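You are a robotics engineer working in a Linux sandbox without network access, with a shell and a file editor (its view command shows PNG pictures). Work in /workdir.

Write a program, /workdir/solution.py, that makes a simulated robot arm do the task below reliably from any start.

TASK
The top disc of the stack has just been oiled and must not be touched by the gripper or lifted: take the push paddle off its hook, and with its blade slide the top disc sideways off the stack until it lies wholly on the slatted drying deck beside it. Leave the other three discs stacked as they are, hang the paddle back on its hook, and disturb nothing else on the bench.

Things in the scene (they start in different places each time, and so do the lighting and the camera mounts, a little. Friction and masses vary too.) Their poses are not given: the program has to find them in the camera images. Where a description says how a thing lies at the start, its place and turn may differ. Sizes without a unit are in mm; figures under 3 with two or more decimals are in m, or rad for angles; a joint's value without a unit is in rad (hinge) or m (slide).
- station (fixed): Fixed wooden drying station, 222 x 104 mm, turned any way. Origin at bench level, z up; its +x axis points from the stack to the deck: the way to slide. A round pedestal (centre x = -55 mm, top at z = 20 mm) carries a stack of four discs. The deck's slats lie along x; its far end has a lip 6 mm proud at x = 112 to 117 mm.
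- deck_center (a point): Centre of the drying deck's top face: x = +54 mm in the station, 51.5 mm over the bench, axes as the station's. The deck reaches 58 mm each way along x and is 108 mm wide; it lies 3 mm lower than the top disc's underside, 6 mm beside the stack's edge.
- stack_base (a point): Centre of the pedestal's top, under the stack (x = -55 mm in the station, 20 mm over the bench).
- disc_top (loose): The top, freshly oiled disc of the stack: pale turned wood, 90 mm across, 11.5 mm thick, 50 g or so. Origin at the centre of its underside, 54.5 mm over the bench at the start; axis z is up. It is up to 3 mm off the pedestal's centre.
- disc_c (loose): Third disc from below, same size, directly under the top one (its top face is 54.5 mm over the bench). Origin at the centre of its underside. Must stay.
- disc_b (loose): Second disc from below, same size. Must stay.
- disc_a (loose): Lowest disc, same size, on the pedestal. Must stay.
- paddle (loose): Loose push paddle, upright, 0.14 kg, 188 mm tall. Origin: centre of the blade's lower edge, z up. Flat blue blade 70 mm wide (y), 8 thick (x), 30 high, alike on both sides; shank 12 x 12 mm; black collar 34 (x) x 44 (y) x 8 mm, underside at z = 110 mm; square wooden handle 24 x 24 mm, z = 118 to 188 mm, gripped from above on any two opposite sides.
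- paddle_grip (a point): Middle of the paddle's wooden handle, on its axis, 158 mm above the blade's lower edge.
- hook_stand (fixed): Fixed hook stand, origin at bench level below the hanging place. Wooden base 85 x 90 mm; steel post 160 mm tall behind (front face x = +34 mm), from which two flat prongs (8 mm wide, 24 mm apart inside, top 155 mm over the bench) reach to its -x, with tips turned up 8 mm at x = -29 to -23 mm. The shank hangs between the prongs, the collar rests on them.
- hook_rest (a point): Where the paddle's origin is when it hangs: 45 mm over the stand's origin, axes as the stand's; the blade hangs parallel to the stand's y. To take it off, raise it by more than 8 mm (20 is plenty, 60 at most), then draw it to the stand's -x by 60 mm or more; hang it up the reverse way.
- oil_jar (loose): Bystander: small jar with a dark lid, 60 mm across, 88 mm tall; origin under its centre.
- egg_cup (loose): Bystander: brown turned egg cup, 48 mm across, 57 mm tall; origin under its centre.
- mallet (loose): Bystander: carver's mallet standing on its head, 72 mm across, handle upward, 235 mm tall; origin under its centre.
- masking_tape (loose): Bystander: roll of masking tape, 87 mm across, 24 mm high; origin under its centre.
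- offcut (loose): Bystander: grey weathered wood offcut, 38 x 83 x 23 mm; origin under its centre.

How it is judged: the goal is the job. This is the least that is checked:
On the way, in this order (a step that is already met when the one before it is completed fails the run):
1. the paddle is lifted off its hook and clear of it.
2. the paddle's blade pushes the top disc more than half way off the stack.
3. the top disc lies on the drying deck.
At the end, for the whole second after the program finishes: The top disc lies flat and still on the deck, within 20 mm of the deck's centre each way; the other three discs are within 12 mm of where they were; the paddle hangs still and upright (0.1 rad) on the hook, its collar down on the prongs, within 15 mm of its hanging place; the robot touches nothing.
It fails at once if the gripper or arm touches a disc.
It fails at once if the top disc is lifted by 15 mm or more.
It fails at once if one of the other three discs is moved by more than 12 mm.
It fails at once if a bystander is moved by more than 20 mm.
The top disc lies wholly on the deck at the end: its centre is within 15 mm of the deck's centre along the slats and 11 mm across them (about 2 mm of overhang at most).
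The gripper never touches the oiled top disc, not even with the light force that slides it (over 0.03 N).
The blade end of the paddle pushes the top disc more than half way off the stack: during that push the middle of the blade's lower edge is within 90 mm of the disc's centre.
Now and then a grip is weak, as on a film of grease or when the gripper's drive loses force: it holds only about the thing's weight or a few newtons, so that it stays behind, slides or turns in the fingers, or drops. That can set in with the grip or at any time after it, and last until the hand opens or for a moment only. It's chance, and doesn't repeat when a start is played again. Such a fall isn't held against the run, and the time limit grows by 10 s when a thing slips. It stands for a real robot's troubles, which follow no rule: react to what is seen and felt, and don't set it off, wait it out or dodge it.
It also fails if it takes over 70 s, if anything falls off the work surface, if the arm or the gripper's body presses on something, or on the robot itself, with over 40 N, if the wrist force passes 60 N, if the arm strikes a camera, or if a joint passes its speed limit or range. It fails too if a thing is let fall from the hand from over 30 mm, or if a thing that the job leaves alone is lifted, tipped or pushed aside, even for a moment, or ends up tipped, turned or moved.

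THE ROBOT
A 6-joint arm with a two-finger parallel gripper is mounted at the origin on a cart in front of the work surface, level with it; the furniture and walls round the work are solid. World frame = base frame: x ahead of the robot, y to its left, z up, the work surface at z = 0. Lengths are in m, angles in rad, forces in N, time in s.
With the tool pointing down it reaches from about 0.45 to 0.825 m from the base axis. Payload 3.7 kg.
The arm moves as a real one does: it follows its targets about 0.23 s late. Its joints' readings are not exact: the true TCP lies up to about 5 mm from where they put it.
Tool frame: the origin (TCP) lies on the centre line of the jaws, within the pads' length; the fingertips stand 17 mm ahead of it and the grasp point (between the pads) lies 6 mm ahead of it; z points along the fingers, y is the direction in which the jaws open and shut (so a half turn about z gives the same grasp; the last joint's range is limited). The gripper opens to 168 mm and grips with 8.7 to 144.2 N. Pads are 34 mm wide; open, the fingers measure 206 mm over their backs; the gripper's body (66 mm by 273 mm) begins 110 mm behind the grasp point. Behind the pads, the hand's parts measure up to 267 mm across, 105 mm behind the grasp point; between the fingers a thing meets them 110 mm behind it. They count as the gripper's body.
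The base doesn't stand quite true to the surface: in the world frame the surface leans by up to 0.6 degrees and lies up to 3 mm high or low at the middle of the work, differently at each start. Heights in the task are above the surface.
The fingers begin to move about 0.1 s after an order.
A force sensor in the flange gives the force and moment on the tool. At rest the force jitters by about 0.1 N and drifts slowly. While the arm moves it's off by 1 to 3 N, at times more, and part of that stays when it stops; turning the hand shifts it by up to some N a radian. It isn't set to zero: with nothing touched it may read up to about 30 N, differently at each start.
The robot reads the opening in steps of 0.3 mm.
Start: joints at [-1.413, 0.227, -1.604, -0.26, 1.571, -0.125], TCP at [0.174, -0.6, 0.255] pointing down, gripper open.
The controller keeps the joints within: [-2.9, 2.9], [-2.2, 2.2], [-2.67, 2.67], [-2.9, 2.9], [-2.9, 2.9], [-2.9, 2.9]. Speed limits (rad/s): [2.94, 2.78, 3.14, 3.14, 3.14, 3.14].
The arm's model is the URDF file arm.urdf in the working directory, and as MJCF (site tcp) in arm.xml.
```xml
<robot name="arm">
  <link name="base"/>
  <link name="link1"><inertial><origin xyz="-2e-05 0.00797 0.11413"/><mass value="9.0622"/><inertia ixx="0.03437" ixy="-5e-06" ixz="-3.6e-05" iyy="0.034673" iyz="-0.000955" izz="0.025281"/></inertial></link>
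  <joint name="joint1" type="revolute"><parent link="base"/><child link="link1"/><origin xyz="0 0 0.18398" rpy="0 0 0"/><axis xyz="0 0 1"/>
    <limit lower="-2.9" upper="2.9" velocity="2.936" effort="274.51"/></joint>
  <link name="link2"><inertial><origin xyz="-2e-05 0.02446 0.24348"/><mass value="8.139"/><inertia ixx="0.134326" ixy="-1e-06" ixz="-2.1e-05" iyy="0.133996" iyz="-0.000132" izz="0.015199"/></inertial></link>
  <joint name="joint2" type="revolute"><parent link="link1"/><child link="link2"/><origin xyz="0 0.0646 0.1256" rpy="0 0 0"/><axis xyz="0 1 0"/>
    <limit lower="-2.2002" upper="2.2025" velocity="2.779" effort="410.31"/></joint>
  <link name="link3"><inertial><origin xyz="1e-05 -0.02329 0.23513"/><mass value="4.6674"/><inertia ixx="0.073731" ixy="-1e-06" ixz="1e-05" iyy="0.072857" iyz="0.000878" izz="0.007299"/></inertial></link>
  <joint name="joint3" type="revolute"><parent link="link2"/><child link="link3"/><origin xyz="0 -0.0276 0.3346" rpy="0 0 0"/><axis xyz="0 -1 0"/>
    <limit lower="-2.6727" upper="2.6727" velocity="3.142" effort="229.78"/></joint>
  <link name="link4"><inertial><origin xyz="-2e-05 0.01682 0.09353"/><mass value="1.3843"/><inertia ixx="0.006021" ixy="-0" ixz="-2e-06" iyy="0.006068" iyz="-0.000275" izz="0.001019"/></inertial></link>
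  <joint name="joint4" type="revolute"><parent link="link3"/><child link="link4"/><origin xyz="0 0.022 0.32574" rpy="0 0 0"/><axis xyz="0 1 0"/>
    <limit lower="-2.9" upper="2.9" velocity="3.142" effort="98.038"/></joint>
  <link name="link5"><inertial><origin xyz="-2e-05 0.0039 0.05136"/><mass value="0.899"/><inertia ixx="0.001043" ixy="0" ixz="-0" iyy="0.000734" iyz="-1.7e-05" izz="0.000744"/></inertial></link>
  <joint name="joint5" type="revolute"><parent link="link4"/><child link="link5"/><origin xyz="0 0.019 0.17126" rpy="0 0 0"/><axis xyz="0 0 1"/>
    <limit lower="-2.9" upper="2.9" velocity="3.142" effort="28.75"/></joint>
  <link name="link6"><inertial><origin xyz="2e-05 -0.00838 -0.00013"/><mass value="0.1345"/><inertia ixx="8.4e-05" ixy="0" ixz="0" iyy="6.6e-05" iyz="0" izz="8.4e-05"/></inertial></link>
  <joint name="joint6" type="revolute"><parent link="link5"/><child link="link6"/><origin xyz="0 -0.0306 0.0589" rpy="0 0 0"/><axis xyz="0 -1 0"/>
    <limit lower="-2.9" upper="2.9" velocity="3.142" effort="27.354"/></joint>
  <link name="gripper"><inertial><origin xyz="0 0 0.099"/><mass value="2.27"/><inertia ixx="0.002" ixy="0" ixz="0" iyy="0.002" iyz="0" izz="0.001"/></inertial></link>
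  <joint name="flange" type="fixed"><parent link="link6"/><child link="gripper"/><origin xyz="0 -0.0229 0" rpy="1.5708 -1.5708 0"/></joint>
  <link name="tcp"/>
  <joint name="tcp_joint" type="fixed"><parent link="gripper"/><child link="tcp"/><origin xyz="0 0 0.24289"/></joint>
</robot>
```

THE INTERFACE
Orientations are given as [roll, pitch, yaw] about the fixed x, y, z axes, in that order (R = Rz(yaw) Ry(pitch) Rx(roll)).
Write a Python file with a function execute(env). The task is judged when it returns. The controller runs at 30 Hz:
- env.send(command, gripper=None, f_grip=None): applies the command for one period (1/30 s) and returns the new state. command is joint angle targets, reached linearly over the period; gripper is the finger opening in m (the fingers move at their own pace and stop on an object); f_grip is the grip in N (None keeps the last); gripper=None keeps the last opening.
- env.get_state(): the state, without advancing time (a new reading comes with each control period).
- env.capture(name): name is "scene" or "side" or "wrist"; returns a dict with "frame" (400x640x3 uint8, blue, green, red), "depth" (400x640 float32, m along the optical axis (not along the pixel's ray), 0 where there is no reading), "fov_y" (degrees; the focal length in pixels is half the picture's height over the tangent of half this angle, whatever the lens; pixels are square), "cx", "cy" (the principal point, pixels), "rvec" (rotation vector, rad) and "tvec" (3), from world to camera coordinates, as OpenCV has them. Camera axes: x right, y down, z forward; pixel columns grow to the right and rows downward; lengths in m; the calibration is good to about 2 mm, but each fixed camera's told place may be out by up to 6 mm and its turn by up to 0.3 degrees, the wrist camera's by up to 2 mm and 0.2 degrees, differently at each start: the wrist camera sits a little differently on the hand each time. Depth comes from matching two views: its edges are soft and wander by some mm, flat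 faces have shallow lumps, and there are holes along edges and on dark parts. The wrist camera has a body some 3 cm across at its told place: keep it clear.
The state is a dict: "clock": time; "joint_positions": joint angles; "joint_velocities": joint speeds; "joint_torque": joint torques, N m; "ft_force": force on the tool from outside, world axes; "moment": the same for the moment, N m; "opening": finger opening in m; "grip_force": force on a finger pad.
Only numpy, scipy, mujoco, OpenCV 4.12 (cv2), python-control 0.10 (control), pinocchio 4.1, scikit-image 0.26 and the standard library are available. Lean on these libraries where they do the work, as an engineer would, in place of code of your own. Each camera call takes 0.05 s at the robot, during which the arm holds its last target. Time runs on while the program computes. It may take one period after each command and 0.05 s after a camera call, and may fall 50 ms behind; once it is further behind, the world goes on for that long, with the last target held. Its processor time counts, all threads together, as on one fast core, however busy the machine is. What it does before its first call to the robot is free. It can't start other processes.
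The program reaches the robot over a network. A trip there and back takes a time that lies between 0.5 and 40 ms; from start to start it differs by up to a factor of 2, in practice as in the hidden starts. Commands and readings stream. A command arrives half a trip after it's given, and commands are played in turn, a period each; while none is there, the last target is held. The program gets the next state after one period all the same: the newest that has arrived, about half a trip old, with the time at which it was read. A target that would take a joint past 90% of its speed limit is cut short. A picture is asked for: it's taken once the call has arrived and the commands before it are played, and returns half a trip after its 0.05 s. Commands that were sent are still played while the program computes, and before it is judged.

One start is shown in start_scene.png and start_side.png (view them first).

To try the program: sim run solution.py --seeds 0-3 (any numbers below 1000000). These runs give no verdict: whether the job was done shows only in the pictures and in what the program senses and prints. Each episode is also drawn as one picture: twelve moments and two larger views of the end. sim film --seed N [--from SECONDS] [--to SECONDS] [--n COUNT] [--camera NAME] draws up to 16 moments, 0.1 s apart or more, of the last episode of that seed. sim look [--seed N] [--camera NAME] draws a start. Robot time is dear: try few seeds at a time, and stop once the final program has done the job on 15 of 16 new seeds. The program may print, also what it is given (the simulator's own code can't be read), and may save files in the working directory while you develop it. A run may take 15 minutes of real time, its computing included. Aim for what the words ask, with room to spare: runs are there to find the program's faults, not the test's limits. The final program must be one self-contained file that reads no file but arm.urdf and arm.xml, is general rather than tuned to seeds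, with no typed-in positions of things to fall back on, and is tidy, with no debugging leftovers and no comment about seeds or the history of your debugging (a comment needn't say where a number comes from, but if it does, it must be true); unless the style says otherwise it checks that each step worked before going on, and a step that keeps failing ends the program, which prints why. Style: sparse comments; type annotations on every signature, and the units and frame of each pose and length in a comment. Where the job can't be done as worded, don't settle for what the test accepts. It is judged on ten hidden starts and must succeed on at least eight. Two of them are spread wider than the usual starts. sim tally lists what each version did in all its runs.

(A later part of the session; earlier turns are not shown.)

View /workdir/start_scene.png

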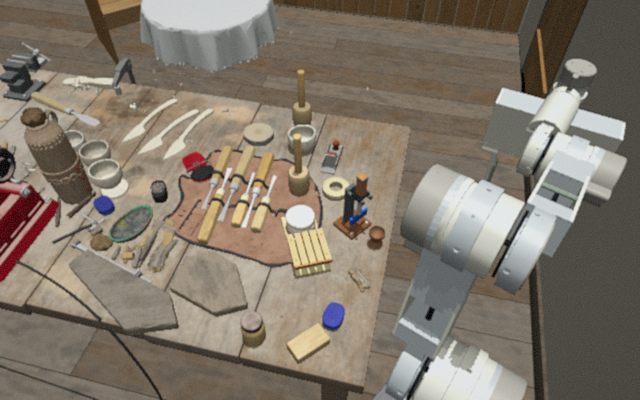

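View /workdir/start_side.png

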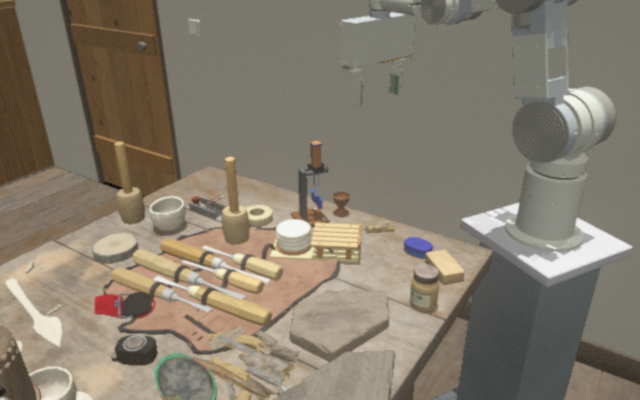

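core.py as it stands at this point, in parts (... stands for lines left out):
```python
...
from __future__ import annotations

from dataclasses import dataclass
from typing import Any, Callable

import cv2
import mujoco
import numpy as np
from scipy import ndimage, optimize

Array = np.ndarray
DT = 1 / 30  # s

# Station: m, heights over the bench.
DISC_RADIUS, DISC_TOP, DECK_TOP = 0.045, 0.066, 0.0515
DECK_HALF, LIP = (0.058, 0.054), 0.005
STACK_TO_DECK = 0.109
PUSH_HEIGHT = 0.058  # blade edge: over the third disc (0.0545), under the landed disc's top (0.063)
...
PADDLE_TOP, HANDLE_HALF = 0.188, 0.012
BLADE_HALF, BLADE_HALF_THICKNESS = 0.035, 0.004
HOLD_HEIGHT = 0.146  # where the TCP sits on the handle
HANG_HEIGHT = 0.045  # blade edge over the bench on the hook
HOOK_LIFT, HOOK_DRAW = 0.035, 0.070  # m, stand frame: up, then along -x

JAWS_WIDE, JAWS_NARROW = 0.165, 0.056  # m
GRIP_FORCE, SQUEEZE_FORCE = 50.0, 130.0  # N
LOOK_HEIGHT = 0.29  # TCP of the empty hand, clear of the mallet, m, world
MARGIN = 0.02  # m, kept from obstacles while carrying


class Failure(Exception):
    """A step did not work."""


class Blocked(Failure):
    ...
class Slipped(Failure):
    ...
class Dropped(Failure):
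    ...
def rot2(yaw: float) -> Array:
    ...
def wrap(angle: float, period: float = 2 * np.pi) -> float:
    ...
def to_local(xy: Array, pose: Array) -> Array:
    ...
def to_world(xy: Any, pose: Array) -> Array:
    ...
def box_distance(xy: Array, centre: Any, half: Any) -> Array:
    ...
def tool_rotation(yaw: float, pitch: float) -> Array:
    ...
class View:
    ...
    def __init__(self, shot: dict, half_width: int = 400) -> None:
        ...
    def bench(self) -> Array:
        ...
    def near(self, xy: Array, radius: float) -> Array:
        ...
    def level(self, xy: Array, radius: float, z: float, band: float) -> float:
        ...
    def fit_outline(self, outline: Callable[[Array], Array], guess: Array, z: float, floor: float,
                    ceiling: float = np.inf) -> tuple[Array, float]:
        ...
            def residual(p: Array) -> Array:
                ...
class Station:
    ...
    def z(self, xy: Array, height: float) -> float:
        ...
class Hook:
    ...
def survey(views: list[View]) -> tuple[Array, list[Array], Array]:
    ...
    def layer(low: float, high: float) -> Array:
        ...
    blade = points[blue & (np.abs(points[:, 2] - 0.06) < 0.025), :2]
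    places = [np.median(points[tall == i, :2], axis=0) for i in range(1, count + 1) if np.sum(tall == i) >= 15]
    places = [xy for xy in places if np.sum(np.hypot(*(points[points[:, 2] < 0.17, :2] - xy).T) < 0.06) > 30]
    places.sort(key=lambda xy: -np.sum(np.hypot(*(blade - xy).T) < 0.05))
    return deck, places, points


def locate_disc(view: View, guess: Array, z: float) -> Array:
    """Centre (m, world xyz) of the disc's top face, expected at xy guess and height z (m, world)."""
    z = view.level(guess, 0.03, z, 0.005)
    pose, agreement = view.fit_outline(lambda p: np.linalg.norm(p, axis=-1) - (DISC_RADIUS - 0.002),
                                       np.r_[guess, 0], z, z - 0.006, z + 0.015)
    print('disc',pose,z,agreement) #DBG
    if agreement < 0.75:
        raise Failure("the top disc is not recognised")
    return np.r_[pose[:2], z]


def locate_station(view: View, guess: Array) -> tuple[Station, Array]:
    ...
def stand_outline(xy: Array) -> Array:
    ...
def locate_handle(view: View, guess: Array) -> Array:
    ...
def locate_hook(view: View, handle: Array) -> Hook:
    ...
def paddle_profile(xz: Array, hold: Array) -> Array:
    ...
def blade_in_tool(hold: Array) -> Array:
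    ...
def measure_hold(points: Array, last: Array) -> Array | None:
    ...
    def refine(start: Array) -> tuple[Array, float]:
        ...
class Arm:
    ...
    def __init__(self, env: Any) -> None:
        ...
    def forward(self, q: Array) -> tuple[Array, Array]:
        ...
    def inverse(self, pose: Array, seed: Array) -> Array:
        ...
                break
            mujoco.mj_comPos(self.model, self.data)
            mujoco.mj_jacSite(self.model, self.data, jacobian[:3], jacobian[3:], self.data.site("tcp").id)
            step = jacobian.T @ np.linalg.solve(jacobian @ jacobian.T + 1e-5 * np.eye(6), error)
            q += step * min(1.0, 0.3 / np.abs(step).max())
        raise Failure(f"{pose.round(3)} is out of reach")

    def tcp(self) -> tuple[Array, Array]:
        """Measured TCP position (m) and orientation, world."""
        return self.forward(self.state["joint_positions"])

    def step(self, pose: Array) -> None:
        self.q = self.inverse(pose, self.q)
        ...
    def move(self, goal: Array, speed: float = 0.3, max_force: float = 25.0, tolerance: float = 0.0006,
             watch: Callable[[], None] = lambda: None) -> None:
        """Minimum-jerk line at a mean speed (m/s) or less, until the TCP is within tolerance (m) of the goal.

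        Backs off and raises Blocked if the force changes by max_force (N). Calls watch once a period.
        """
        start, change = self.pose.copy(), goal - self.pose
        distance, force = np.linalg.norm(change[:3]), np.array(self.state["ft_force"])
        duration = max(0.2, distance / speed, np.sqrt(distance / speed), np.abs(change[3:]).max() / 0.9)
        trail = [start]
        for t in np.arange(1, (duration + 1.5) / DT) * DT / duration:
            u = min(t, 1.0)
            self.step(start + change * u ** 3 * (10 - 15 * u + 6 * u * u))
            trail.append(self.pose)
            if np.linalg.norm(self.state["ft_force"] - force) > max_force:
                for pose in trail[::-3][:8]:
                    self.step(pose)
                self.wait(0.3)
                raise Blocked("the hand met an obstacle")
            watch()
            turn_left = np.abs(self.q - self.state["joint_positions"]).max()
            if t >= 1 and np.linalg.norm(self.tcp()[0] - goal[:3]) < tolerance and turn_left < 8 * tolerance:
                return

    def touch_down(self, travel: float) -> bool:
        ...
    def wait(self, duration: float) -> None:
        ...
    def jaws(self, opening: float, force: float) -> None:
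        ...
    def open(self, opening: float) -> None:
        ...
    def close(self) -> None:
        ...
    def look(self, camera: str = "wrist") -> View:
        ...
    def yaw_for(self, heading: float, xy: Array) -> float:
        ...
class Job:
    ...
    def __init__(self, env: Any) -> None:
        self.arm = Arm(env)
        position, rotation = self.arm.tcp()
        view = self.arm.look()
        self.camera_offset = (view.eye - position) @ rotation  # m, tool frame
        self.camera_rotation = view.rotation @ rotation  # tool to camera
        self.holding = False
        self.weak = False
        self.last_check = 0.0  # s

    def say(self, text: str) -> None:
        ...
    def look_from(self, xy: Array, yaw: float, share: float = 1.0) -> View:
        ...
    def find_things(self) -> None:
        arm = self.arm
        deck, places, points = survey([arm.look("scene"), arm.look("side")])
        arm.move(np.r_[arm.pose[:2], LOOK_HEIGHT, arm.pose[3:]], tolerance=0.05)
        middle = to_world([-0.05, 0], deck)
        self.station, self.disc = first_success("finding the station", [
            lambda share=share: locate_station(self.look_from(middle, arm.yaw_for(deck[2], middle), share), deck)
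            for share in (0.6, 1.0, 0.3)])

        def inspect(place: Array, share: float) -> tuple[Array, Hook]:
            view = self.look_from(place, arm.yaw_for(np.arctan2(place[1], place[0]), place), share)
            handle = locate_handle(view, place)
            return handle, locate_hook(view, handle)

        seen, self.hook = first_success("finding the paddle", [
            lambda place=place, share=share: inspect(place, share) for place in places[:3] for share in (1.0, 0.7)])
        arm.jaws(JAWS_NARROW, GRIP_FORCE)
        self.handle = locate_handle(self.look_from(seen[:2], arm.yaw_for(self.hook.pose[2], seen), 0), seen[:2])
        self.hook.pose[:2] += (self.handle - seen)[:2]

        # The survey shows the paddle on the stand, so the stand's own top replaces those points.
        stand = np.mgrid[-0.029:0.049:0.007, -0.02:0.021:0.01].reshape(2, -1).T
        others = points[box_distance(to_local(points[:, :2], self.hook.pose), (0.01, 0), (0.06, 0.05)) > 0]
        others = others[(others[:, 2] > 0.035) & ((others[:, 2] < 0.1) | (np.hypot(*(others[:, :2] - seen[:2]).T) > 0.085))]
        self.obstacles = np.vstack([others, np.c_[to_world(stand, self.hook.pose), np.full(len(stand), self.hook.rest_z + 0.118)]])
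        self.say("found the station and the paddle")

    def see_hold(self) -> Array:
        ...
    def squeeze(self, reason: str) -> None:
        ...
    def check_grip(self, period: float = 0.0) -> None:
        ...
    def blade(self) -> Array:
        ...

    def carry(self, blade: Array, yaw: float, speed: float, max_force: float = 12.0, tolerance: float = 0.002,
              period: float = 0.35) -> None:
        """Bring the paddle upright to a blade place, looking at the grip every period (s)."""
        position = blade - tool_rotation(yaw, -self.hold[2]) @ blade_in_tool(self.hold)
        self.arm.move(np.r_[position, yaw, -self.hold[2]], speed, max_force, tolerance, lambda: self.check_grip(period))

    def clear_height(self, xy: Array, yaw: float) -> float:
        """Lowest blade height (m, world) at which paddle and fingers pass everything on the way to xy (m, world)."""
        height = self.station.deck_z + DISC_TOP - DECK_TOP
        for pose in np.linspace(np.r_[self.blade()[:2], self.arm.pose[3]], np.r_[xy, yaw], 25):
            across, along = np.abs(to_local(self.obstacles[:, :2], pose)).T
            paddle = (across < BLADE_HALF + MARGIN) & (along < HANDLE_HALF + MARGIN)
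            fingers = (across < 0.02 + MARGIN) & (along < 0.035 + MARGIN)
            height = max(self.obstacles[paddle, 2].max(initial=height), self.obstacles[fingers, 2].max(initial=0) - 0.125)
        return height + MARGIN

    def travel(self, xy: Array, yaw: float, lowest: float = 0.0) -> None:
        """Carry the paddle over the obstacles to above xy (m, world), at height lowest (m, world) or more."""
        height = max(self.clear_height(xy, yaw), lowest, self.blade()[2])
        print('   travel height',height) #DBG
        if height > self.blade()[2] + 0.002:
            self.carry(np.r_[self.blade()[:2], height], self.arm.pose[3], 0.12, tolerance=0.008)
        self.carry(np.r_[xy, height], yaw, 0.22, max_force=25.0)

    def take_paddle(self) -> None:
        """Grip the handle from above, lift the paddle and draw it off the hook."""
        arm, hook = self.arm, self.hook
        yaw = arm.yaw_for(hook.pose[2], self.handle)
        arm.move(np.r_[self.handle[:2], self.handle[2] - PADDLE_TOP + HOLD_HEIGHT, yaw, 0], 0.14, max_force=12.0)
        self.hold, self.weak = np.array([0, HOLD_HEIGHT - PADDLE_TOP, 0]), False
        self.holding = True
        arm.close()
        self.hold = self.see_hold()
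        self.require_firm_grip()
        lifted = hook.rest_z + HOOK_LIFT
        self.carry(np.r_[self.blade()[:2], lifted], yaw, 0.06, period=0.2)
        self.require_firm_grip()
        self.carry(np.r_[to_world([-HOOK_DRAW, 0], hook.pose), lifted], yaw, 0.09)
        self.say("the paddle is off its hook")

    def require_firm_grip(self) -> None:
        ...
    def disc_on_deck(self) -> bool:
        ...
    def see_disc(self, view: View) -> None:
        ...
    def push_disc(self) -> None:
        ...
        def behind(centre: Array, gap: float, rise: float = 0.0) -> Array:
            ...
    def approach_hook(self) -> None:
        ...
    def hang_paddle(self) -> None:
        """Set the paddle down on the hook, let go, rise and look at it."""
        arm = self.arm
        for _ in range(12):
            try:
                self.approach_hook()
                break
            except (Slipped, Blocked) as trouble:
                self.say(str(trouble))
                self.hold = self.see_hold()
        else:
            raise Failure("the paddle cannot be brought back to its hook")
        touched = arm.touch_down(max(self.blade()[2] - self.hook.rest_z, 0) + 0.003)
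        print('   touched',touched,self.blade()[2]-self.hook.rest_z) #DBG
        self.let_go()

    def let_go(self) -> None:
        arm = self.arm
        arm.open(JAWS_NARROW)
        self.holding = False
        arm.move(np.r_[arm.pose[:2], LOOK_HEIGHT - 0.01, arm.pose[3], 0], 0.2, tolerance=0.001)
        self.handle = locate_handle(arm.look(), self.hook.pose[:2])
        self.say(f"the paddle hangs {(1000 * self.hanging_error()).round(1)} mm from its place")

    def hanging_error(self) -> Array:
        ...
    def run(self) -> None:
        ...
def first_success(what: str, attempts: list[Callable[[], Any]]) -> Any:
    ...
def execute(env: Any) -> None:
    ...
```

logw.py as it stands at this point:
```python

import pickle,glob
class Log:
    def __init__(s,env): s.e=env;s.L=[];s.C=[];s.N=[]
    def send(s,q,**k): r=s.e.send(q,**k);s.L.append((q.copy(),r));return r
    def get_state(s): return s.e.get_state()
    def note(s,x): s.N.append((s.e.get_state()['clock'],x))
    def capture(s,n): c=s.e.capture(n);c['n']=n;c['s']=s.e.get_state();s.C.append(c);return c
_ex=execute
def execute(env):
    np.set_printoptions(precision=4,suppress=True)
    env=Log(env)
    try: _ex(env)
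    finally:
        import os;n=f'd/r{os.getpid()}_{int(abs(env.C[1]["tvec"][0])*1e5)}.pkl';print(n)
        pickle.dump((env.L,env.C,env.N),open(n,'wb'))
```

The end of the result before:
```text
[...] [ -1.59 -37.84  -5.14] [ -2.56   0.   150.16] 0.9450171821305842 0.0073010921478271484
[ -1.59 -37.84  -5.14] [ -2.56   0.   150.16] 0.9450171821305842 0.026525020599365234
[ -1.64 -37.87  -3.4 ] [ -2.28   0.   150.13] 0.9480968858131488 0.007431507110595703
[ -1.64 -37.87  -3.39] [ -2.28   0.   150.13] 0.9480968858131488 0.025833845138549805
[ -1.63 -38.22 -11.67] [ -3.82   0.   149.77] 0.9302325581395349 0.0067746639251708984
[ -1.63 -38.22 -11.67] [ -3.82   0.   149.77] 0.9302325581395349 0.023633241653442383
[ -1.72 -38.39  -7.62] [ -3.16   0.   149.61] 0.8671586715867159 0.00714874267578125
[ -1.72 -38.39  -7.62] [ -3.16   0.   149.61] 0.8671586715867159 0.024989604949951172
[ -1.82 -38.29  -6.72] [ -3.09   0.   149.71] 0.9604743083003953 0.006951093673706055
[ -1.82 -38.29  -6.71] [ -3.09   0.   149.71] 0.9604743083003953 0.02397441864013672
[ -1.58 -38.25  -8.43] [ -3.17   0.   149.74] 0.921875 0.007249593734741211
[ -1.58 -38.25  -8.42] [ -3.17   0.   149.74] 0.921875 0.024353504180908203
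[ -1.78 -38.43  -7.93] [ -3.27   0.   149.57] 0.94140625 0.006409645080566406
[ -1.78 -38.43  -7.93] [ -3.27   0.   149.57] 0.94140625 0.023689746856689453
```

```bash
cd /workdir; cat core.py logw.py > t.py; sim run t.py --seeds 0-3
```

```text
seed 0: stopped at 31.11 s: the program stopped with an error, or used up its computing time (31.11 s, 0.68 s of it while the program computed)
  peaks (forces smoothed over 0.04 s; joint_speed as a share of its limit): {'wrist_N': 6.5, 'joint_speed': 0.55}
  printed:
    Traceback (most recent call last):
      File "/workdir/t.py", line 683, in execute
        pickle.dump((env.L,env.C,env.N),open(n,'wb'))
        ~~~~~~~~~~~^^^^^^^^^^^^^^^^^^^^^^^^^^^^^^^^^^
    OSError: [Errno 27] File too large
    disc [ 0.5521 -0.0982  0.    ] 0.07184084587167658 0.9195859872611465
    deck [ 0.4703 -0.1676  3.85  ] 0.05627701116398537 0.9314227226202662 [-0.1073  0.0006]
    handle [0.0216 0.0219] 0.23657052956482388 [ 0.473  -0.3262]
    hook [ 0.4727 -0.326   0.2173] 0.958086367485182 [ 0.0002 -0.0003]
    handle [0.0216 0.0219] 0.23659505492874505 [ 0.4734 -0.3282]
      6.5 s  found the station and the paddle
     11.2 s  the paddle is off its hook
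       travel height 0.18657052956482387
    disc [ 0.4714 -0.1652 -0.    ] 0.06764988492182017 0.9318777292576419
     21.9 s  the disc lies at [-2.4 -1.1] mm from the deck's centre
       travel height 0.18657052956482387
       touched True -7.448084624808726e-05
    handle [0.0208 0.0229] 0.2366285237782541 [ 0.4749 -0.3304]
     31.1 s  the paddle hangs [ 1.3 -2.8  0.1] mm from its place
     31.1 s  done
    d/r1677_24440.pkl
seed 1: stopped at 33.79 s: the program stopped with an error, or used up its computing time (33.79 s, 0.67 s of it while the program computed)
  peaks (forces smoothed over 0.04 s; joint_speed as a share of its limit): {'wrist_N': 6.36, 'joint_speed': 0.56}
  printed:
    Traceback (most recent call last):
      File "/workdir/t.py", line 683, in execute
        pickle.dump((env.L,env.C,env.N),open(n,'wb'))
        ~~~~~~~~~~~^^^^^^^^^^^^^^^^^^^^^^^^^^^^^^^^^^
    OSError: [Errno 27] File too large
    disc [ 0.612  -0.1108  0.    ] 0.06591645632574006 0.9407783417935702
    deck [ 0.5047 -0.1411  3.4198] 0.05181852498056677 0.8878357030015798 [-0.1115  0.0003]
    handle [0.021  0.0215] 0.23372530039868386 [ 0.5052 -0.4092]
    hook [ 0.505  -0.4095  0.6693] 0.9448545375597047 [0.0004 0.0001]
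    handle [0.0212 0.0228] 0.23389696801137377 [ 0.5055 -0.4082]
      7.2 s  found the station and the paddle
     11.9 s  the paddle is off its hook
       travel height 0.21572849173988412
    disc [ 0.5067 -0.1414  0.    ] 0.0634780073306262 0.9327086882453152
     23.7 s  the disc lies at [-1.8  0.8] mm from the deck's centre
       travel height 0.21572849173988412
       touched True 0.0004510655223979865
    handle [0.0214 0.0226] 0.23383601342471366 [ 0.5095 -0.4087]
     33.7 s  the paddle hangs [ 3.3 -2.7  0.1] mm from its place
     33.7 s  done
    d/r1678_26966.pkl
seed 2: stopped at 50.05 s: the program stopped with an error, or used up its computing time (50.05 s, 0.67 s of it while the program computed)
  peaks (forces smoothed over 0.04 s; joint_speed as a share of its limit): {'wrist_N': 4.63, 'joint_speed': 0.71}
  printed:
    Traceback (most recent call last):
      File "/workdir/t.py", line 683, in execute
        pickle.dump((env.L,env.C,env.N),open(n,'wb'))
        ~~~~~~~~~~~^^^^^^^^^^^^^^^^^^^^^^^^^^^^^^^^^^
    OSError: [Errno 27] File too large
    disc [ 0.4901 -0.0762  0.    ] 0.06718686119085321 0.9376538146021329
    deck [ 0.4473 -0.1757  4.3272] 0.052098131903339256 0.8994736842105263 [-0.1082  0.0022]
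    handle [0.0207 0.0218] 0.23109603360087552 [ 0.5203 -0.4855]
    hook [ 0.5198 -0.4855  0.3868] 0.9477963200684638 [ 0.0004 -0.0001]
    handle [0.0195 0.0222] 0.23093528597091517 [ 0.5209 -0.4841]
      7.8 s  found the station and the paddle
     12.6 s  the paddle is off its hook
       travel height 0.1810960336008755
     15.1 s  the grip fell to 22.2 N
     15.1 s  the paddle slipped by 5 mm: back to the hook for a new grip
       travel height 0.1810960336008755
     15.8 s  the paddle slipped by 2 mm
       travel height 0.1810960336008755
       touched True -0.00014115749950793788
    handle [0.0206 0.0213] 0.23097355788846607 [ 0.5221 -0.4864]
     23.8 s  the paddle hangs [ 0.7 -2.7 -0.1] mm from its place
     28.6 s  the paddle is off its hook
       travel height 0.1810960336008755
    disc [ 0.4476 -0.1734  0.    ] 0.06333278307785589 0.9208006962576153
     40.1 s  the disc lies at [-2.2 -0.6] mm from the deck's centre
       travel height 0.1810960336008755
       touched True -2.8473425555120002e-06
    handle [0.0205 0.0216] 0.23086920441573064 [ 0.5223 -0.4864]
     50.0 s  the paddle hangs [ 0.9 -2.8 -0.2] mm from its place
     50.0 s  done
    d/r1680_23340.pkl
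seed 3: stopped at 32.34 s: the program stopped with an error, or used up its computing time (32.34 s, 0.66 s of it while the program computed)
  peaks (forces smoothed over 0.04 s; joint_speed as a share of its limit): {'wrist_N': 7.21, 'joint_speed': 0.79}
  printed:
    Traceback (most recent call last):
      File "/workdir/t.py", line 683, in execute
        pickle.dump((env.L,env.C,env.N),open(n,'wb'))
        ~~~~~~~~~~~^^^^^^^^^^^^^^^^^^^^^^^^^^^^^^^^^^
    OSError: [Errno 27] File too large
    disc [ 0.5335 -0.2389 -0.    ] 0.06319159917717349 0.9184549356223176
    deck [ 0.5818 -0.1391  1.1133] 0.04940318261907278 0.9335106382978723 [-0.1108 -0.0007]
    handle [0.0211 0.0219] 0.23007587552433584 [0.4393 0.0456]
    hook [ 0.4396  0.0469 -0.2754] 0.9496644295302014 [ 0.0001 -0.0013]
    handle [0.0202 0.0221] 0.23019655299856057 [0.4394 0.0444]
      6.1 s  found the station and the paddle
     10.9 s  the paddle is off its hook
       travel height 0.20499176757526574
    disc [ 0.581 -0.139 -0.   ] 0.06120144640405864 0.9521235521235522
     22.5 s  the disc lies at [-0.3  0.7] mm from the deck's centre
       travel height 0.20499176757526574
       touched True 0.0006380186311045755
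    handle [0.021  0.0213] 0.2301898914134792 [0.4406 0.0432]
     32.3 s  the paddle hangs [ 1.5 -2.1  0.1] mm from its place
     32.3 s  done
    d/r1681_23749.pkl
seed 0 drawn, picture: /workdir/pics/film_15_0.png
seed 1 drawn, picture: /workdir/pics/film_15_1.png
seed 2 drawn, picture: /workdir/pics/film_15_2.png
seed 3 drawn, picture: /workdir/pics/film_15_3.png
4 run
```

View /workdir/pics/film_15_3.png

```bash
cd /workdir; rm d/r*; sim film --seed 3 --from 14 --to 22 --n 8 --camera side; sim tally
```

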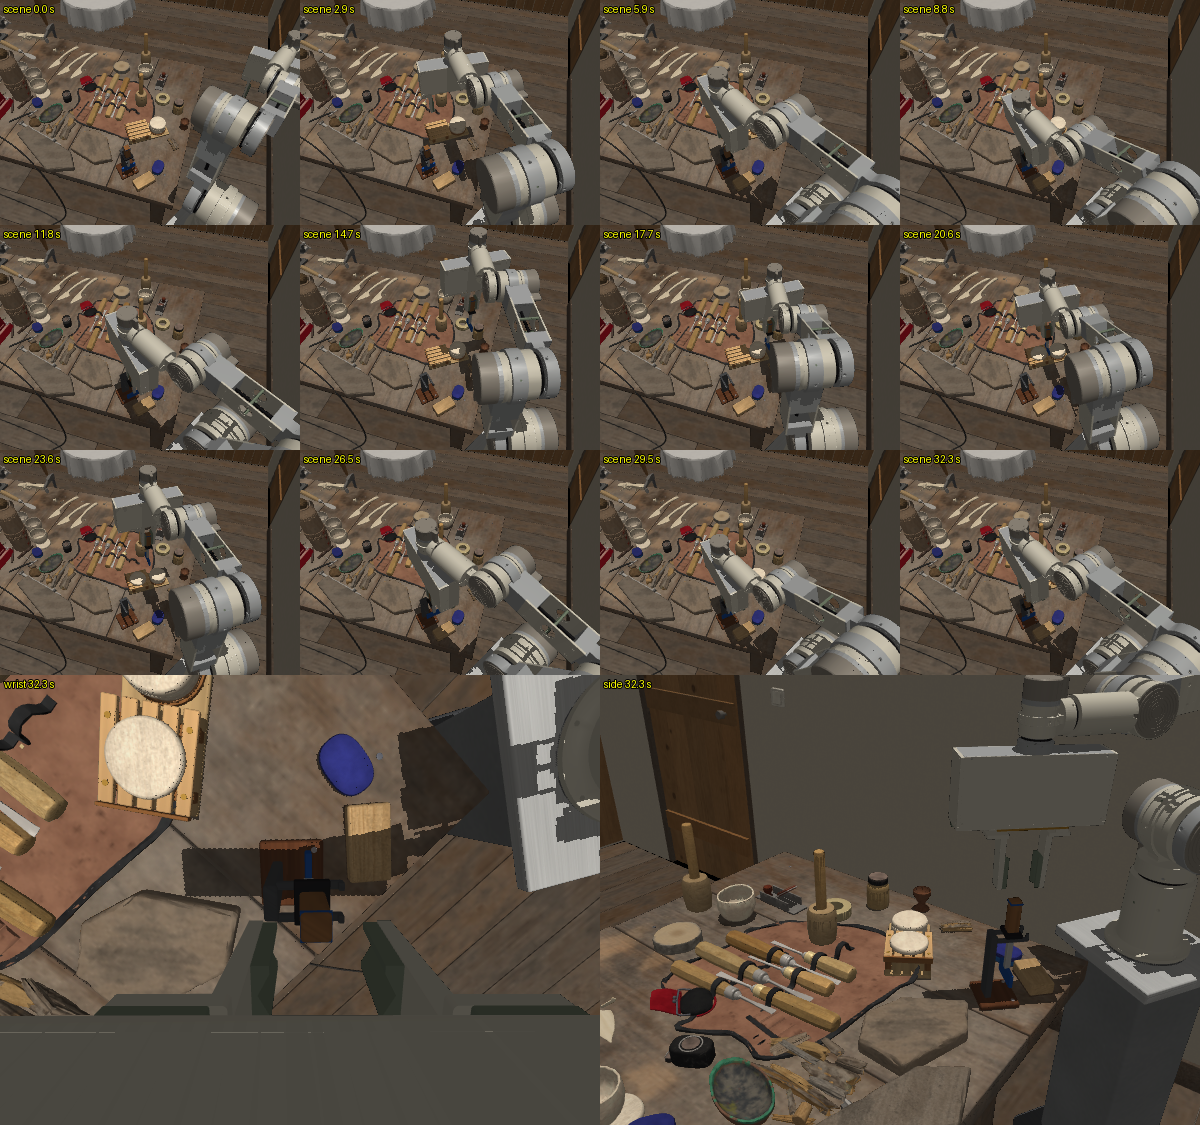

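```text
picture: /workdir/pics/part_0_3.png
version 1, cap.py: 1 runs, on seeds 0; peak wrist force 0 N, highest fall 0 mm, largest shift of a thing to be left alone 0 mm
version 2, cap.py: 4 runs, on seeds 0-3; peak wrist force 5 N, highest fall 0 mm, largest shift of a thing to be left alone 0 mm
version 3, t.py: 2 runs, on seeds 0-1; peak wrist force 3 N, highest fall 0 mm, largest shift of a thing to be left alone 0 mm
version 4, t.py: 2 runs, on seeds 0-1; peak wrist force 4 N, highest fall 0 mm, largest shift of a thing to be left alone 0 mm
version 5, t.py: 2 runs, on seeds 0-1; peak wrist force 4 N, highest fall 0 mm, largest shift of a thing to be left alone 0 mm
version 6, t.py: 4 runs, on seeds 0-3; peak wrist force 7 N, highest fall 0 mm, largest shift of a thing to be left alone 0 mm
The program as it stands hasn't run.
```

View /workdir/pics/part_0_3.png

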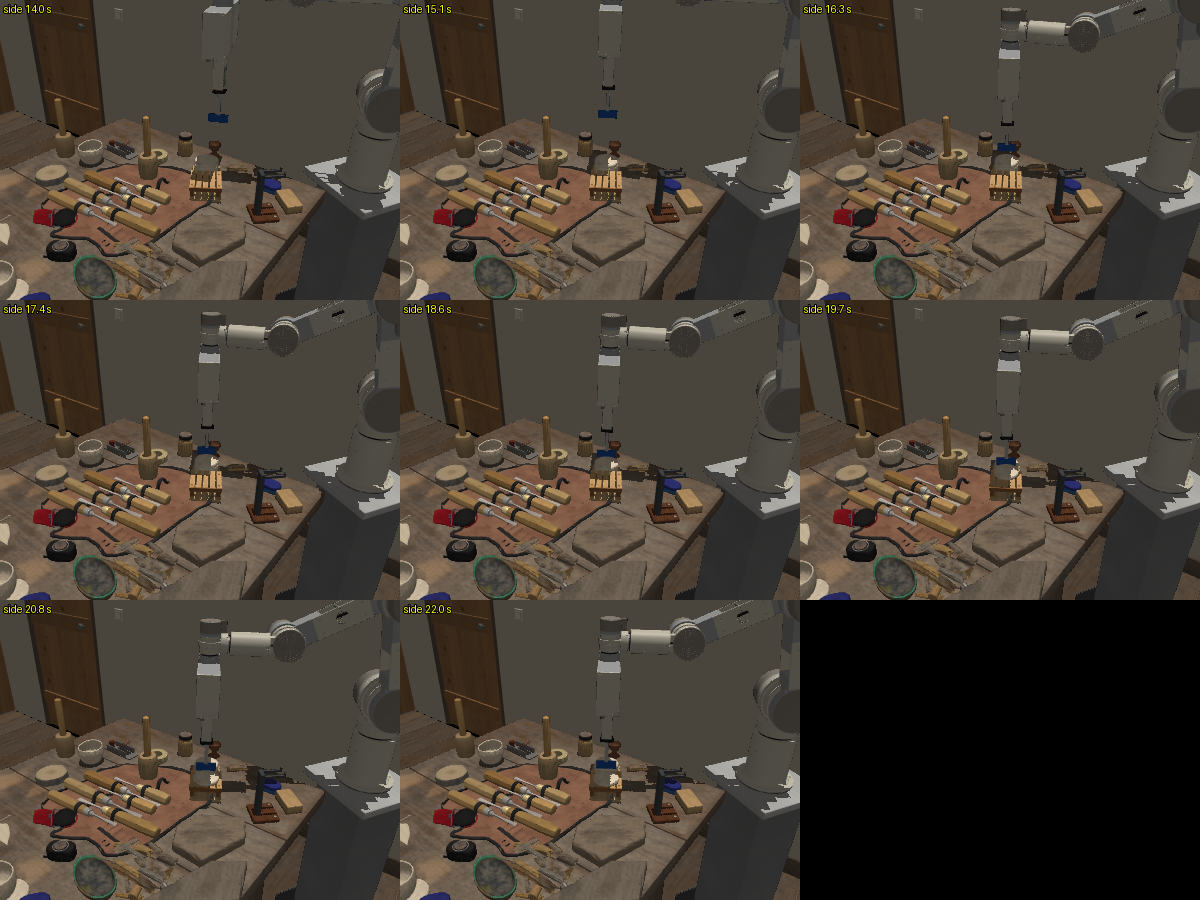

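```bash
cd /workdir; python - <<'E'
s=open('core.py').read()
s=s.replace('''        duration = max(0.2, distance / speed, np.sqrt(distance / speed), np.abs(change[3:]).max() / 0.9)
''','''        sweep = np.abs(np.diff(self.joint_path(start, goal, self.q), axis=0)).max() * PATH_STEPS  # rad
        duration = max(0.2, distance / speed, np.sqrt(0.8 * distance / speed), sweep / JOINT_SPEED)
''')
s=s.replace('''    def tcp(self)''','''    def joint_path(self, start: Array, goal: Array, seed: Array) -> Array:
        """Joint angles (rad) at even steps along a line. Raises Failure if any is out of reach."""
        path = [seed]
        for pose in np.linspace(start, goal, PATH_STEPS + 1)[1:]:
            path.append(self.inverse(pose, path[-1]))
        return np.array(path)

    def tcp(self)''')
s=s.replace("MARGIN = 0.02 ","JOINT_SPEED, PATH_STEPS = 1.05, 6  # rad/s, mean over a move; points checked along it\nMARGIN = 0.02 ")
# hook position from first grip
s=s.replace('''        self.hold = self.see_hold()
        self.require_firm_grip()
        lifted''','''        self.hold = self.see_hold()
        if not self.hook_felt:  # the grip locates the hanging paddle better than the slanted view did
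            self.hook_felt = True
            hook.pose[:2] += self.blade()[:2] - self.handle[:2]
        self.require_firm_grip()
        lifted''').replace("        self.holding = False\n        self.weak","        self.holding = False\n        self.hook_felt = False\n        self.weak")
a=s.index("    def clear_height");b=s.index("    def take_paddle")
s=s[:a]+'''    def clear_height(self, route: list[Array]) -> float:
        """Lowest blade height (m, world) at which paddle and fingers pass everything on a route of (x m, y m, yaw rad)."""
        height = self.station.deck_z + DISC_TOP - DECK_TOP
        for pose in np.vstack([np.linspace(a, b, 16) for a, b in zip(route, route[1:])]):
            across, along = np.abs(to_local(self.obstacles[:, :2], pose)).T
            paddle = (across < BLADE_HALF + MARGIN) & (along < 0.008 + MARGIN)
            fingers = (across < 0.02 + MARGIN) & (along < 0.035 + MARGIN)
            height = max(self.obstacles[paddle, 2].max(initial=height), self.obstacles[fingers, 2].max(initial=0) - 0.125)
        return height + MARGIN

    def travel(self, xy: Array, yaw: float, lowest: float = 0.0) -> None:
        """Carry the paddle to above xy (m, world), low but clear of everything, at height lowest (m, world) or more."""
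        start, goal = np.r_[self.blade()[:2], self.arm.pose[3]], np.r_[xy, yaw]
        hook_yaw = min(start, goal, key=lambda pose: np.linalg.norm(pose[:2] - self.hook.pose[:2]))[2]
        detours = [np.r_[to_world([-HOOK_DRAW, side], self.hook.pose), hook_yaw] for side in (-0.09, 0.09)]
        routes = [[start, goal]] + [[start, via, goal] for via in detours if np.hypot(*via[:2]) > 0.33]
        heights = [max(self.clear_height(route), lowest) for route in routes]
        lengths = [np.linalg.norm(np.diff(route, axis=0)[:, :2], axis=1).sum() + 0.1 * len(route) for route in routes]
        best = int(np.argmin(np.add(heights, np.multiply(lengths, 0.25))))
        print('   travel',np.round(heights,3),best) #DBG
        height = max(heights[best], self.blade()[2])
        if height > self.blade()[2] + 0.002:
            self.carry(np.r_[start[:2], height], start[2], 0.12, tolerance=0.008)
        for pose in routes[best][1:]:
            self.carry(np.r_[pose[:2], height], pose[2], 0.22, max_force=25.0, tolerance=0.003 if pose is goal else 0.02)

'''+s[b:]
a=s.index("        others = points[box");b=s.index("        self.obstacles = np")
s=s[:a]+'''        others = solid_points(points[points[:, 2] > 0.035])
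        others = others[box_distance(to_local(others[:, :2], self.hook.pose), (0.01, 0), (0.06, 0.05)) > 0]
'''+s[b:]
s=s.replace('''def locate_disc''','''def solid_points(points: Array) -> Array:
    """The points (m) thinned to one per 5 mm cell, without the strays that depth edges leave in mid-air."""
    neighbours = spatial.cKDTree(points).query_ball_point(points, 0.008, return_length=True)
    points = points[neighbours >= 8]
    return points[np.unique(np.round(points / 0.005), axis=0, return_index=True)[1]]


def locate_disc''').replace("import ndimage, optimize","import ndimage, optimize, spatial")
import re
s=re.sub(r"    print\('(disc|deck|handle|hook)'.*\n","",s)
open('core.py','w').write(s)
s=open('logw.py').read()
s=s.replace("c['s']=s.e.get_state();s.C.append(c);return c","c['s']=s.e.get_state();s.C.append(c);return c").replace("pickle.dump((env.L,env.C,env.N),open(n,'wb'))","""pickle.dump((env.L,env.C[:6]+env.C[-6:],env.N),open(n,'wb'))
        g=[(round(s['clock'],2),round(s['grip_force'],1)) for q,s in env.L];print('grip',[b for a,b in zip(g,g[1:]) if abs(a[1]-b[1])>2][:60])""")
open('logw.py','w').write(s)
E
cat > t5.py <<'E'
from core import *
import core,pickle,glob,time
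ims=[]
for f in sorted(glob.glob('d/v_*')):
    D=pickle.load(open(f,'rb'));deck,pl,p=survey([View(D['scene']),View(D['side'])]);p=p[p[:,2]>.035];t=time.time();q=solid_points(p);print(len(p),len(q),time.time()-t)
    r=[]
    for P in (p,q):
        im=np.zeros((400,450,3),np.uint8);P=P[np.argsort(P[:,2])];col=cv2.applyColorMap(np.clip(P[:,2]/.25*255,0,255).astype(np.uint8),cv2.COLORMAP_TURBO)[:,0]
        for a,c in zip(P,col): cv2.circle(im,(int((.2-a[1])*600),int((.92-a[0])*600)),1,c.tolist(),-1)
        r.append(im)
    ims.append(np.vstack(r))
cv2.imwrite('m.png',np.hstack(ims))
E
python t5.py
```

View /workdir/m.png

```text
18054 7429 0.0440518856048584
17181 7359 0.04078841209411621
14531 6284 0.03550267219543457
17334 7049 0.04052257537841797
```

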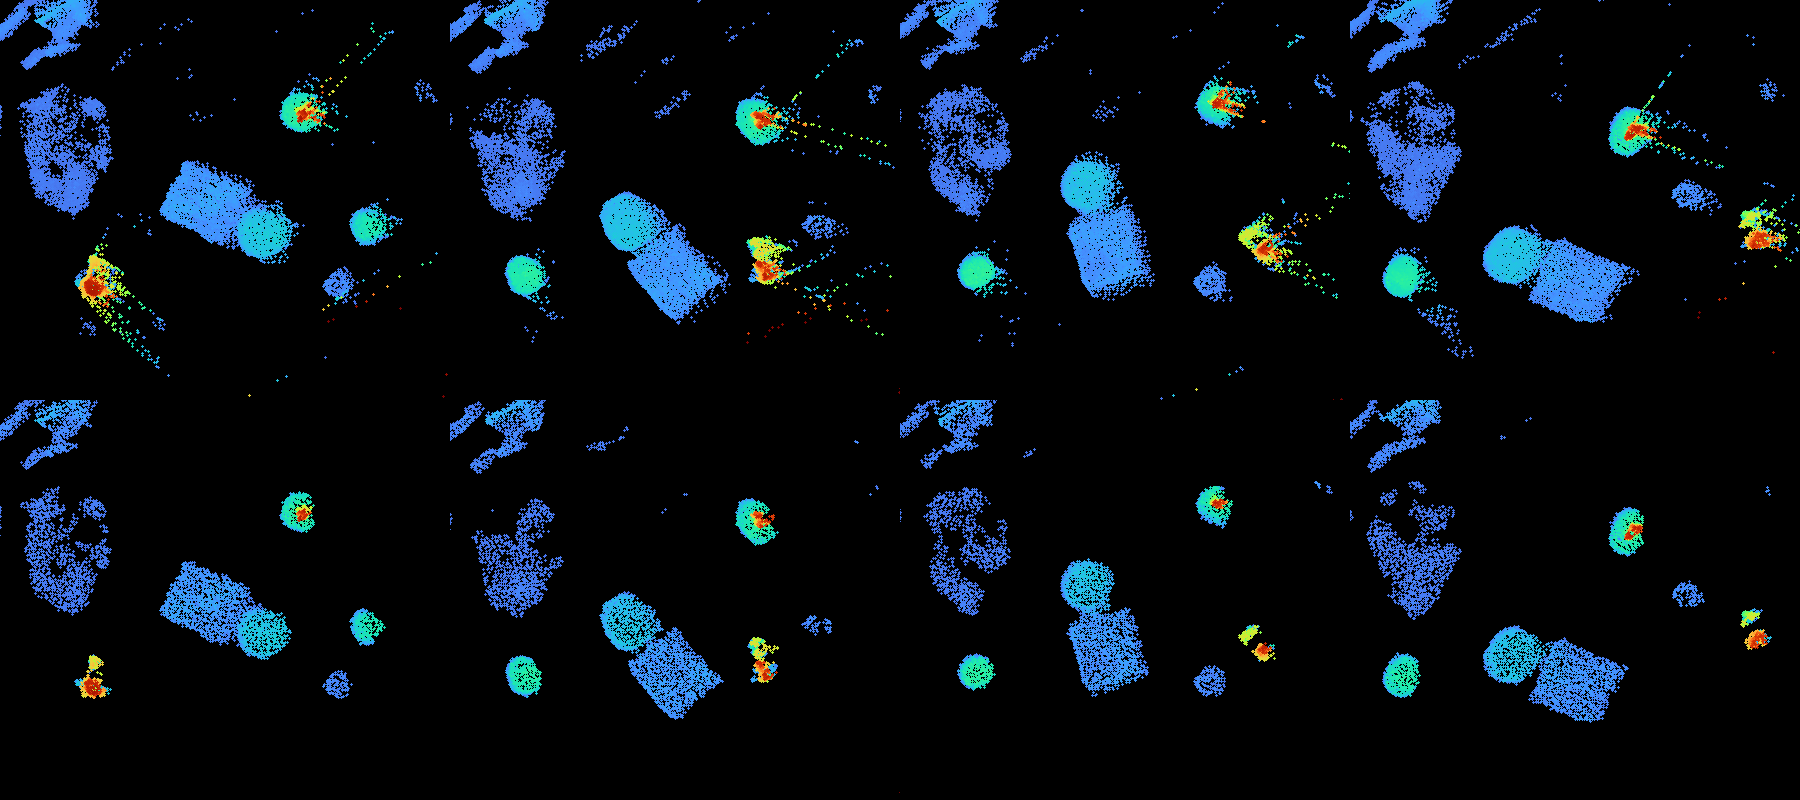

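```bash
cd /workdir; python - <<'E'
s=open('core.py').read()
s=s.replace("        height = self.station.deck_z + DISC_TOP - DECK_TOP\n        for pose","        height = self.station.deck_z - DECK_TOP + JAR_TOP\n        for pose").replace("points[points[:, 2] > 0.035]","points[points[:, 2] > 0.07]")
s=s.replace("MARGIN = 0.02 ","JAR_TOP = 0.088  # m over the bench: the tallest of the low things\nMARGIN = 0.02 ")
open('core.py','w').write(s)
E
cat core.py logw.py > t.py; sim run t.py --seeds 9-14 | grep -v drawn; sim tally | tail -2
```

```text
seed 9: ran (31.18 s, 0.92 s of it while the program computed)
  peaks (forces smoothed over 0.04 s; joint_speed as a share of its limit): {'wrist_N': 8.15, 'joint_speed': 0.6}
  printed:
      6.8 s  found the station and the paddle
     11.5 s  the paddle is off its hook
       travel [0.107 0.107 0.182] 0
     21.0 s  the disc lies at [1.  0.3] mm from the deck's centre
       travel [0.182 0.107 0.182] 1
       touched True 0.00015653999669340557
     29.8 s  the paddle hangs [ 1.5 -3.2  0.1] mm from its place
     29.8 s  done
    d/r1834_24837.pkl
    grip [(8.68, 50.0), (28.33, 0.0)]
seed 10: ran (40.03 s, 1.02 s of it while the program computed)
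  peaks (forces smoothed over 0.04 s; joint_speed as a share of its limit): {'wrist_N': 7.34, 'joint_speed': 0.6}
  printed:
      7.0 s  found the station and the paddle
      9.5 s  the grip fell to 11.0 N
     10.0 s  the paddle slipped by 5 mm: back to the hook for a new grip
       touched True -0.00013134613733489786
     13.0 s  the paddle hangs [ 3.6 -2.1 -0.1] mm from its place
     15.2 s  the grip fell to 29.5 N
     15.2 s  the grip is weak: back to the hook for a new grip
       touched True -0.0004859322631141083
     17.6 s  the paddle hangs [ 2.5 -1.9  0.1] mm from its place
     22.1 s  the paddle is off its hook
       travel [0.11  0.11  0.186] 0
     30.8 s  the disc lies at [-1.9  0.8] mm from the deck's centre
       travel [0.11 0.11 0.11] 0
       touched True -0.00011999187354921892
     38.6 s  the paddle hangs [ 3.5 -2.   0.1] mm from its place
     38.6 s  done
    d/r1833_23382.pkl
    grip [(8.91, 50.0), (9.43, 11.0), (9.47, 8.5), (9.97, 130.0), (11.51, 50.0), (11.61, 0.0), (14.77, 50.0), (14.97, 42.6), (15.0, 32.2), (15.03, 30.1), (16.14, 0.0), (19.33, 50.0), (37.14, 0.0)]
seed 11: ran (30.61 s, 0.88 s of it while the program computed)
  peaks (forces smoothed over 0.04 s; joint_speed as a share of its limit): {'wrist_N': 9.41, 'joint_speed': 0.56}
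  printed:
      6.4 s  found the station and the paddle
     11.0 s  the paddle is off its hook
       travel [0.179 0.179 0.179] 0
     21.1 s  the disc lies at [-0.8 -0. ] mm from the deck's centre
       travel [0.179 0.105 0.179] 1
       touched True 0.00022971633148305415
     29.2 s  the paddle hangs [ 1.2 -1.7  0.1] mm from its place
     29.2 s  done
    d/r1836_23431.pkl
    grip [(8.2, 50.0), (27.69, 0.0)]
seed 12: ran (40.54 s, 0.91 s of it while the program computed)
  peaks (forces smoothed over 0.04 s; joint_speed as a share of its limit): {'wrist_N': 6.25, 'joint_speed': 0.56}
  printed:
      6.3 s  found the station and the paddle
     10.1 s  the grip fell to 23.9 N
     10.4 s  the paddle slipped by 6 mm: back to the hook for a new grip
       touched True 1.7216406977993426e-05
     15.4 s  the paddle hangs [ 0.7  1.6 -0.1] mm from its place
     20.0 s  the paddle is off its hook
       travel [0.184 0.111 0.184] 1
     30.7 s  the disc lies at [-1.7 -1.1] mm from the deck's centre
       travel [0.184 0.111 0.184] 1
       touched True 0.00032254625261818326
     39.1 s  the paddle hangs [ 1.9 -1.9 -0.1] mm from its place
     39.1 s  done
    d/r1835_24692.pkl
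    grip [(8.07, 50.0), (10.11, 23.9), (10.14, 17.2), (10.21, 130.1), (13.87, 50.0), (13.97, 0.0), (17.16, 50.0), (37.66, 0.0)]
seed 13: ran (30.77 s, 0.58 s of it while the program computed)
  peaks (forces smoothed over 0.04 s; joint_speed as a share of its limit): {'wrist_N': 6.51, 'joint_speed': 0.6}
  printed:
      6.6 s  found the station and the paddle
     11.2 s  the paddle is off its hook
       travel [0.109 0.184 0.109] 0
     20.7 s  the disc lies at [-2.4 -0.1] mm from the deck's centre
       travel [0.184 0.184 0.109] 2
       touched True 0.0001854021976378517
     29.4 s  the paddle hangs [ 1.1 -2.6 -0.2] mm from its place
     29.4 s  done
    d/r1871_23486.pkl
    grip [(8.38, 50.1), (27.93, 0.0)]
seed 14: ran (29.67 s, 0.84 s of it while the program computed)
  peaks (forces smoothed over 0.04 s; joint_speed as a share of its limit): {'wrist_N': 5.15, 'joint_speed': 0.58}
  printed:
      6.0 s  found the station and the paddle
     10.7 s  the paddle is off its hook
       travel [0.184 0.184 0.124] 2
     20.4 s  the disc lies at [-2.6 -0.3] mm from the deck's centre
       travel [0.184 0.184 0.107] 2
       touched True 0.0004342379773722427
     28.2 s  the paddle hangs [ 1.2 -1.2 -0.1] mm from its place
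     28.2 s  done
    d/r1879_26420.pkl
    grip [(7.88, 50.0), (26.76, 0.0)]
6 run
version 7, t.py: 6 runs, on seeds 9-14; peak wrist force 9 N, highest fall 0 mm, largest shift of a thing to be left alone 0 mm
The program as it stands hasn't run.
```

```bash
cd /workdir; cat > t6.py <<'E'
from core import *
import pickle,glob
np.set_printoptions(precision=1,suppress=True,linewidth=160)
for f in sorted(glob.glob('d/r*')):
    L,C,N=pickle.load(open(f,'rb'));print(f)
    a=Arm(type('E',(),{'get_state':lambda s:C[5]['s']})());p,R=a.tcp()
    v=View(C[4]);g=a.forward(C[4]['s']['joint_positions'])[0][:2]+(v.eye[:2]-a.forward(C[4]['s']['joint_positions'])[0][:2])
    h0=locate_handle(v,g);k=locate_hook(v,h0);h1=locate_handle(View(C[5]),h0[:2]);h2=locate_handle(View(C[-1]),h0[:2])
    print(' overhead vs stand',to_local(h0[:2],k.pose)*1e3,'slant',to_local(h1[:2],k.pose)*1e3,'final',to_local(h2[:2],k.pose)*1e3,'toolx',R[:2,0]@rot2(k.pose[2]), 'hold',N[0][1][1]*1e3)
    H=np.array([n[1][1] for n in N]);print(' std',H.std(0)*1e3,'min agree',min(n[1][2] for n in N))
    if '23382' in f or '24692' in f:
        for t,n in N[:12]:print('   ',round(t,2),n[1]*1e3)
E
python t6.py
```

```text
d/r1833_23382.pkl
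 overhead vs stand [ 1.  -0.6] slant [ 1.  -1.6] final [ 3.4 -0.8] toolx [-0. -1.] hold [ -1.8 -42.   -1.8]
 std [0.2 1.  3.6] min agree 0.8529411764705882
    9.34 [ -1.8 -42.   -1.8]
    9.4 [ -1.8 -41.9  -3.2]
    9.57 [ -1.7 -42.   -6.3]
    9.8 [ -1.7 -42.1  -5.7]
    10.03 [ -2.1 -36.9   4.4]
    10.38 [ -1.9 -37.    3.4]
    10.74 [ -1.8 -36.8  -0.4]
    15.19 [ -1.7 -42.    0.3]
    15.28 [ -1.3 -41.9  -8.1]
    15.64 [ -1.5 -42.3  -8.4]
    19.76 [ -1.6 -41.8  -3.3]
    19.82 [ -1.6 -41.8  -3.5]
d/r1834_24837.pkl
 overhead vs stand [ 1.1 -0.3] slant [ 1.8 -2.2] final [ 2.3 -1.8] toolx [ 0. -1.] hold [ -1.9 -42.1  -7. ]
 std [0.1 0.1 3.2] min agree 0.8869257950530035
d/r1835_24692.pkl
 overhead vs stand [0.6 0.8] slant [-0.2  2.5] final [ 1.1 -3.3] toolx [0. 1.] hold [ -1.7 -42.1  -7.7]
 std [0.1 1.7 3.4] min agree 0.8481481481481481
    8.5 [ -1.7 -42.1  -7.7]
    8.55 [ -2.  -42.   -2.9]
    8.71 [ -1.8 -42.1  -3.2]
    8.94 [ -1.8 -41.9  -8.5]
    9.17 [ -1.7 -42.1  -8.6]
    9.39 [ -1.8 -42.2  -3.6]
    9.62 [ -2.1 -42.    4.9]
    9.72 [ -1.8 -42.1  -7.8]
    10.07 [ -2.  -42.    0.1]
    10.44 [ -1.9 -36.5   3.7]
    10.8 [ -1.7 -36.6   2.2]
    10.89 [ -1.8 -36.6  -0.7]
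d/r1836_23431.pkl
 overhead vs stand [0.5 0.4] slant [ 1.2 -2. ] final [ 1.9 -2.4] toolx [ 0. -1.] hold [ -1.6 -42.2  -0.8]
 std [0.1 0.1 3.4] min agree 0.8530465949820788
d/r1871_23486.pkl
 overhead vs stand [ 0.6 -0.2] slant [ 1.7 -3.1] final [ 2.3 -3.6] toolx [-0. -1.] hold [ -2.5 -42.3   3. ]
 std [0.1 0.1 3.3] min agree 0.8642857142857143
d/r1879_26420.pkl
 overhead vs stand [0.2 0.5] slant [-0.2 -1.9] final [ 0.9 -4. ] toolx [-0. -1.] hold [ -2.4 -42.2  14.5]
 std [0.1 0.1 3.4] min agree 0.8645418326693227
```

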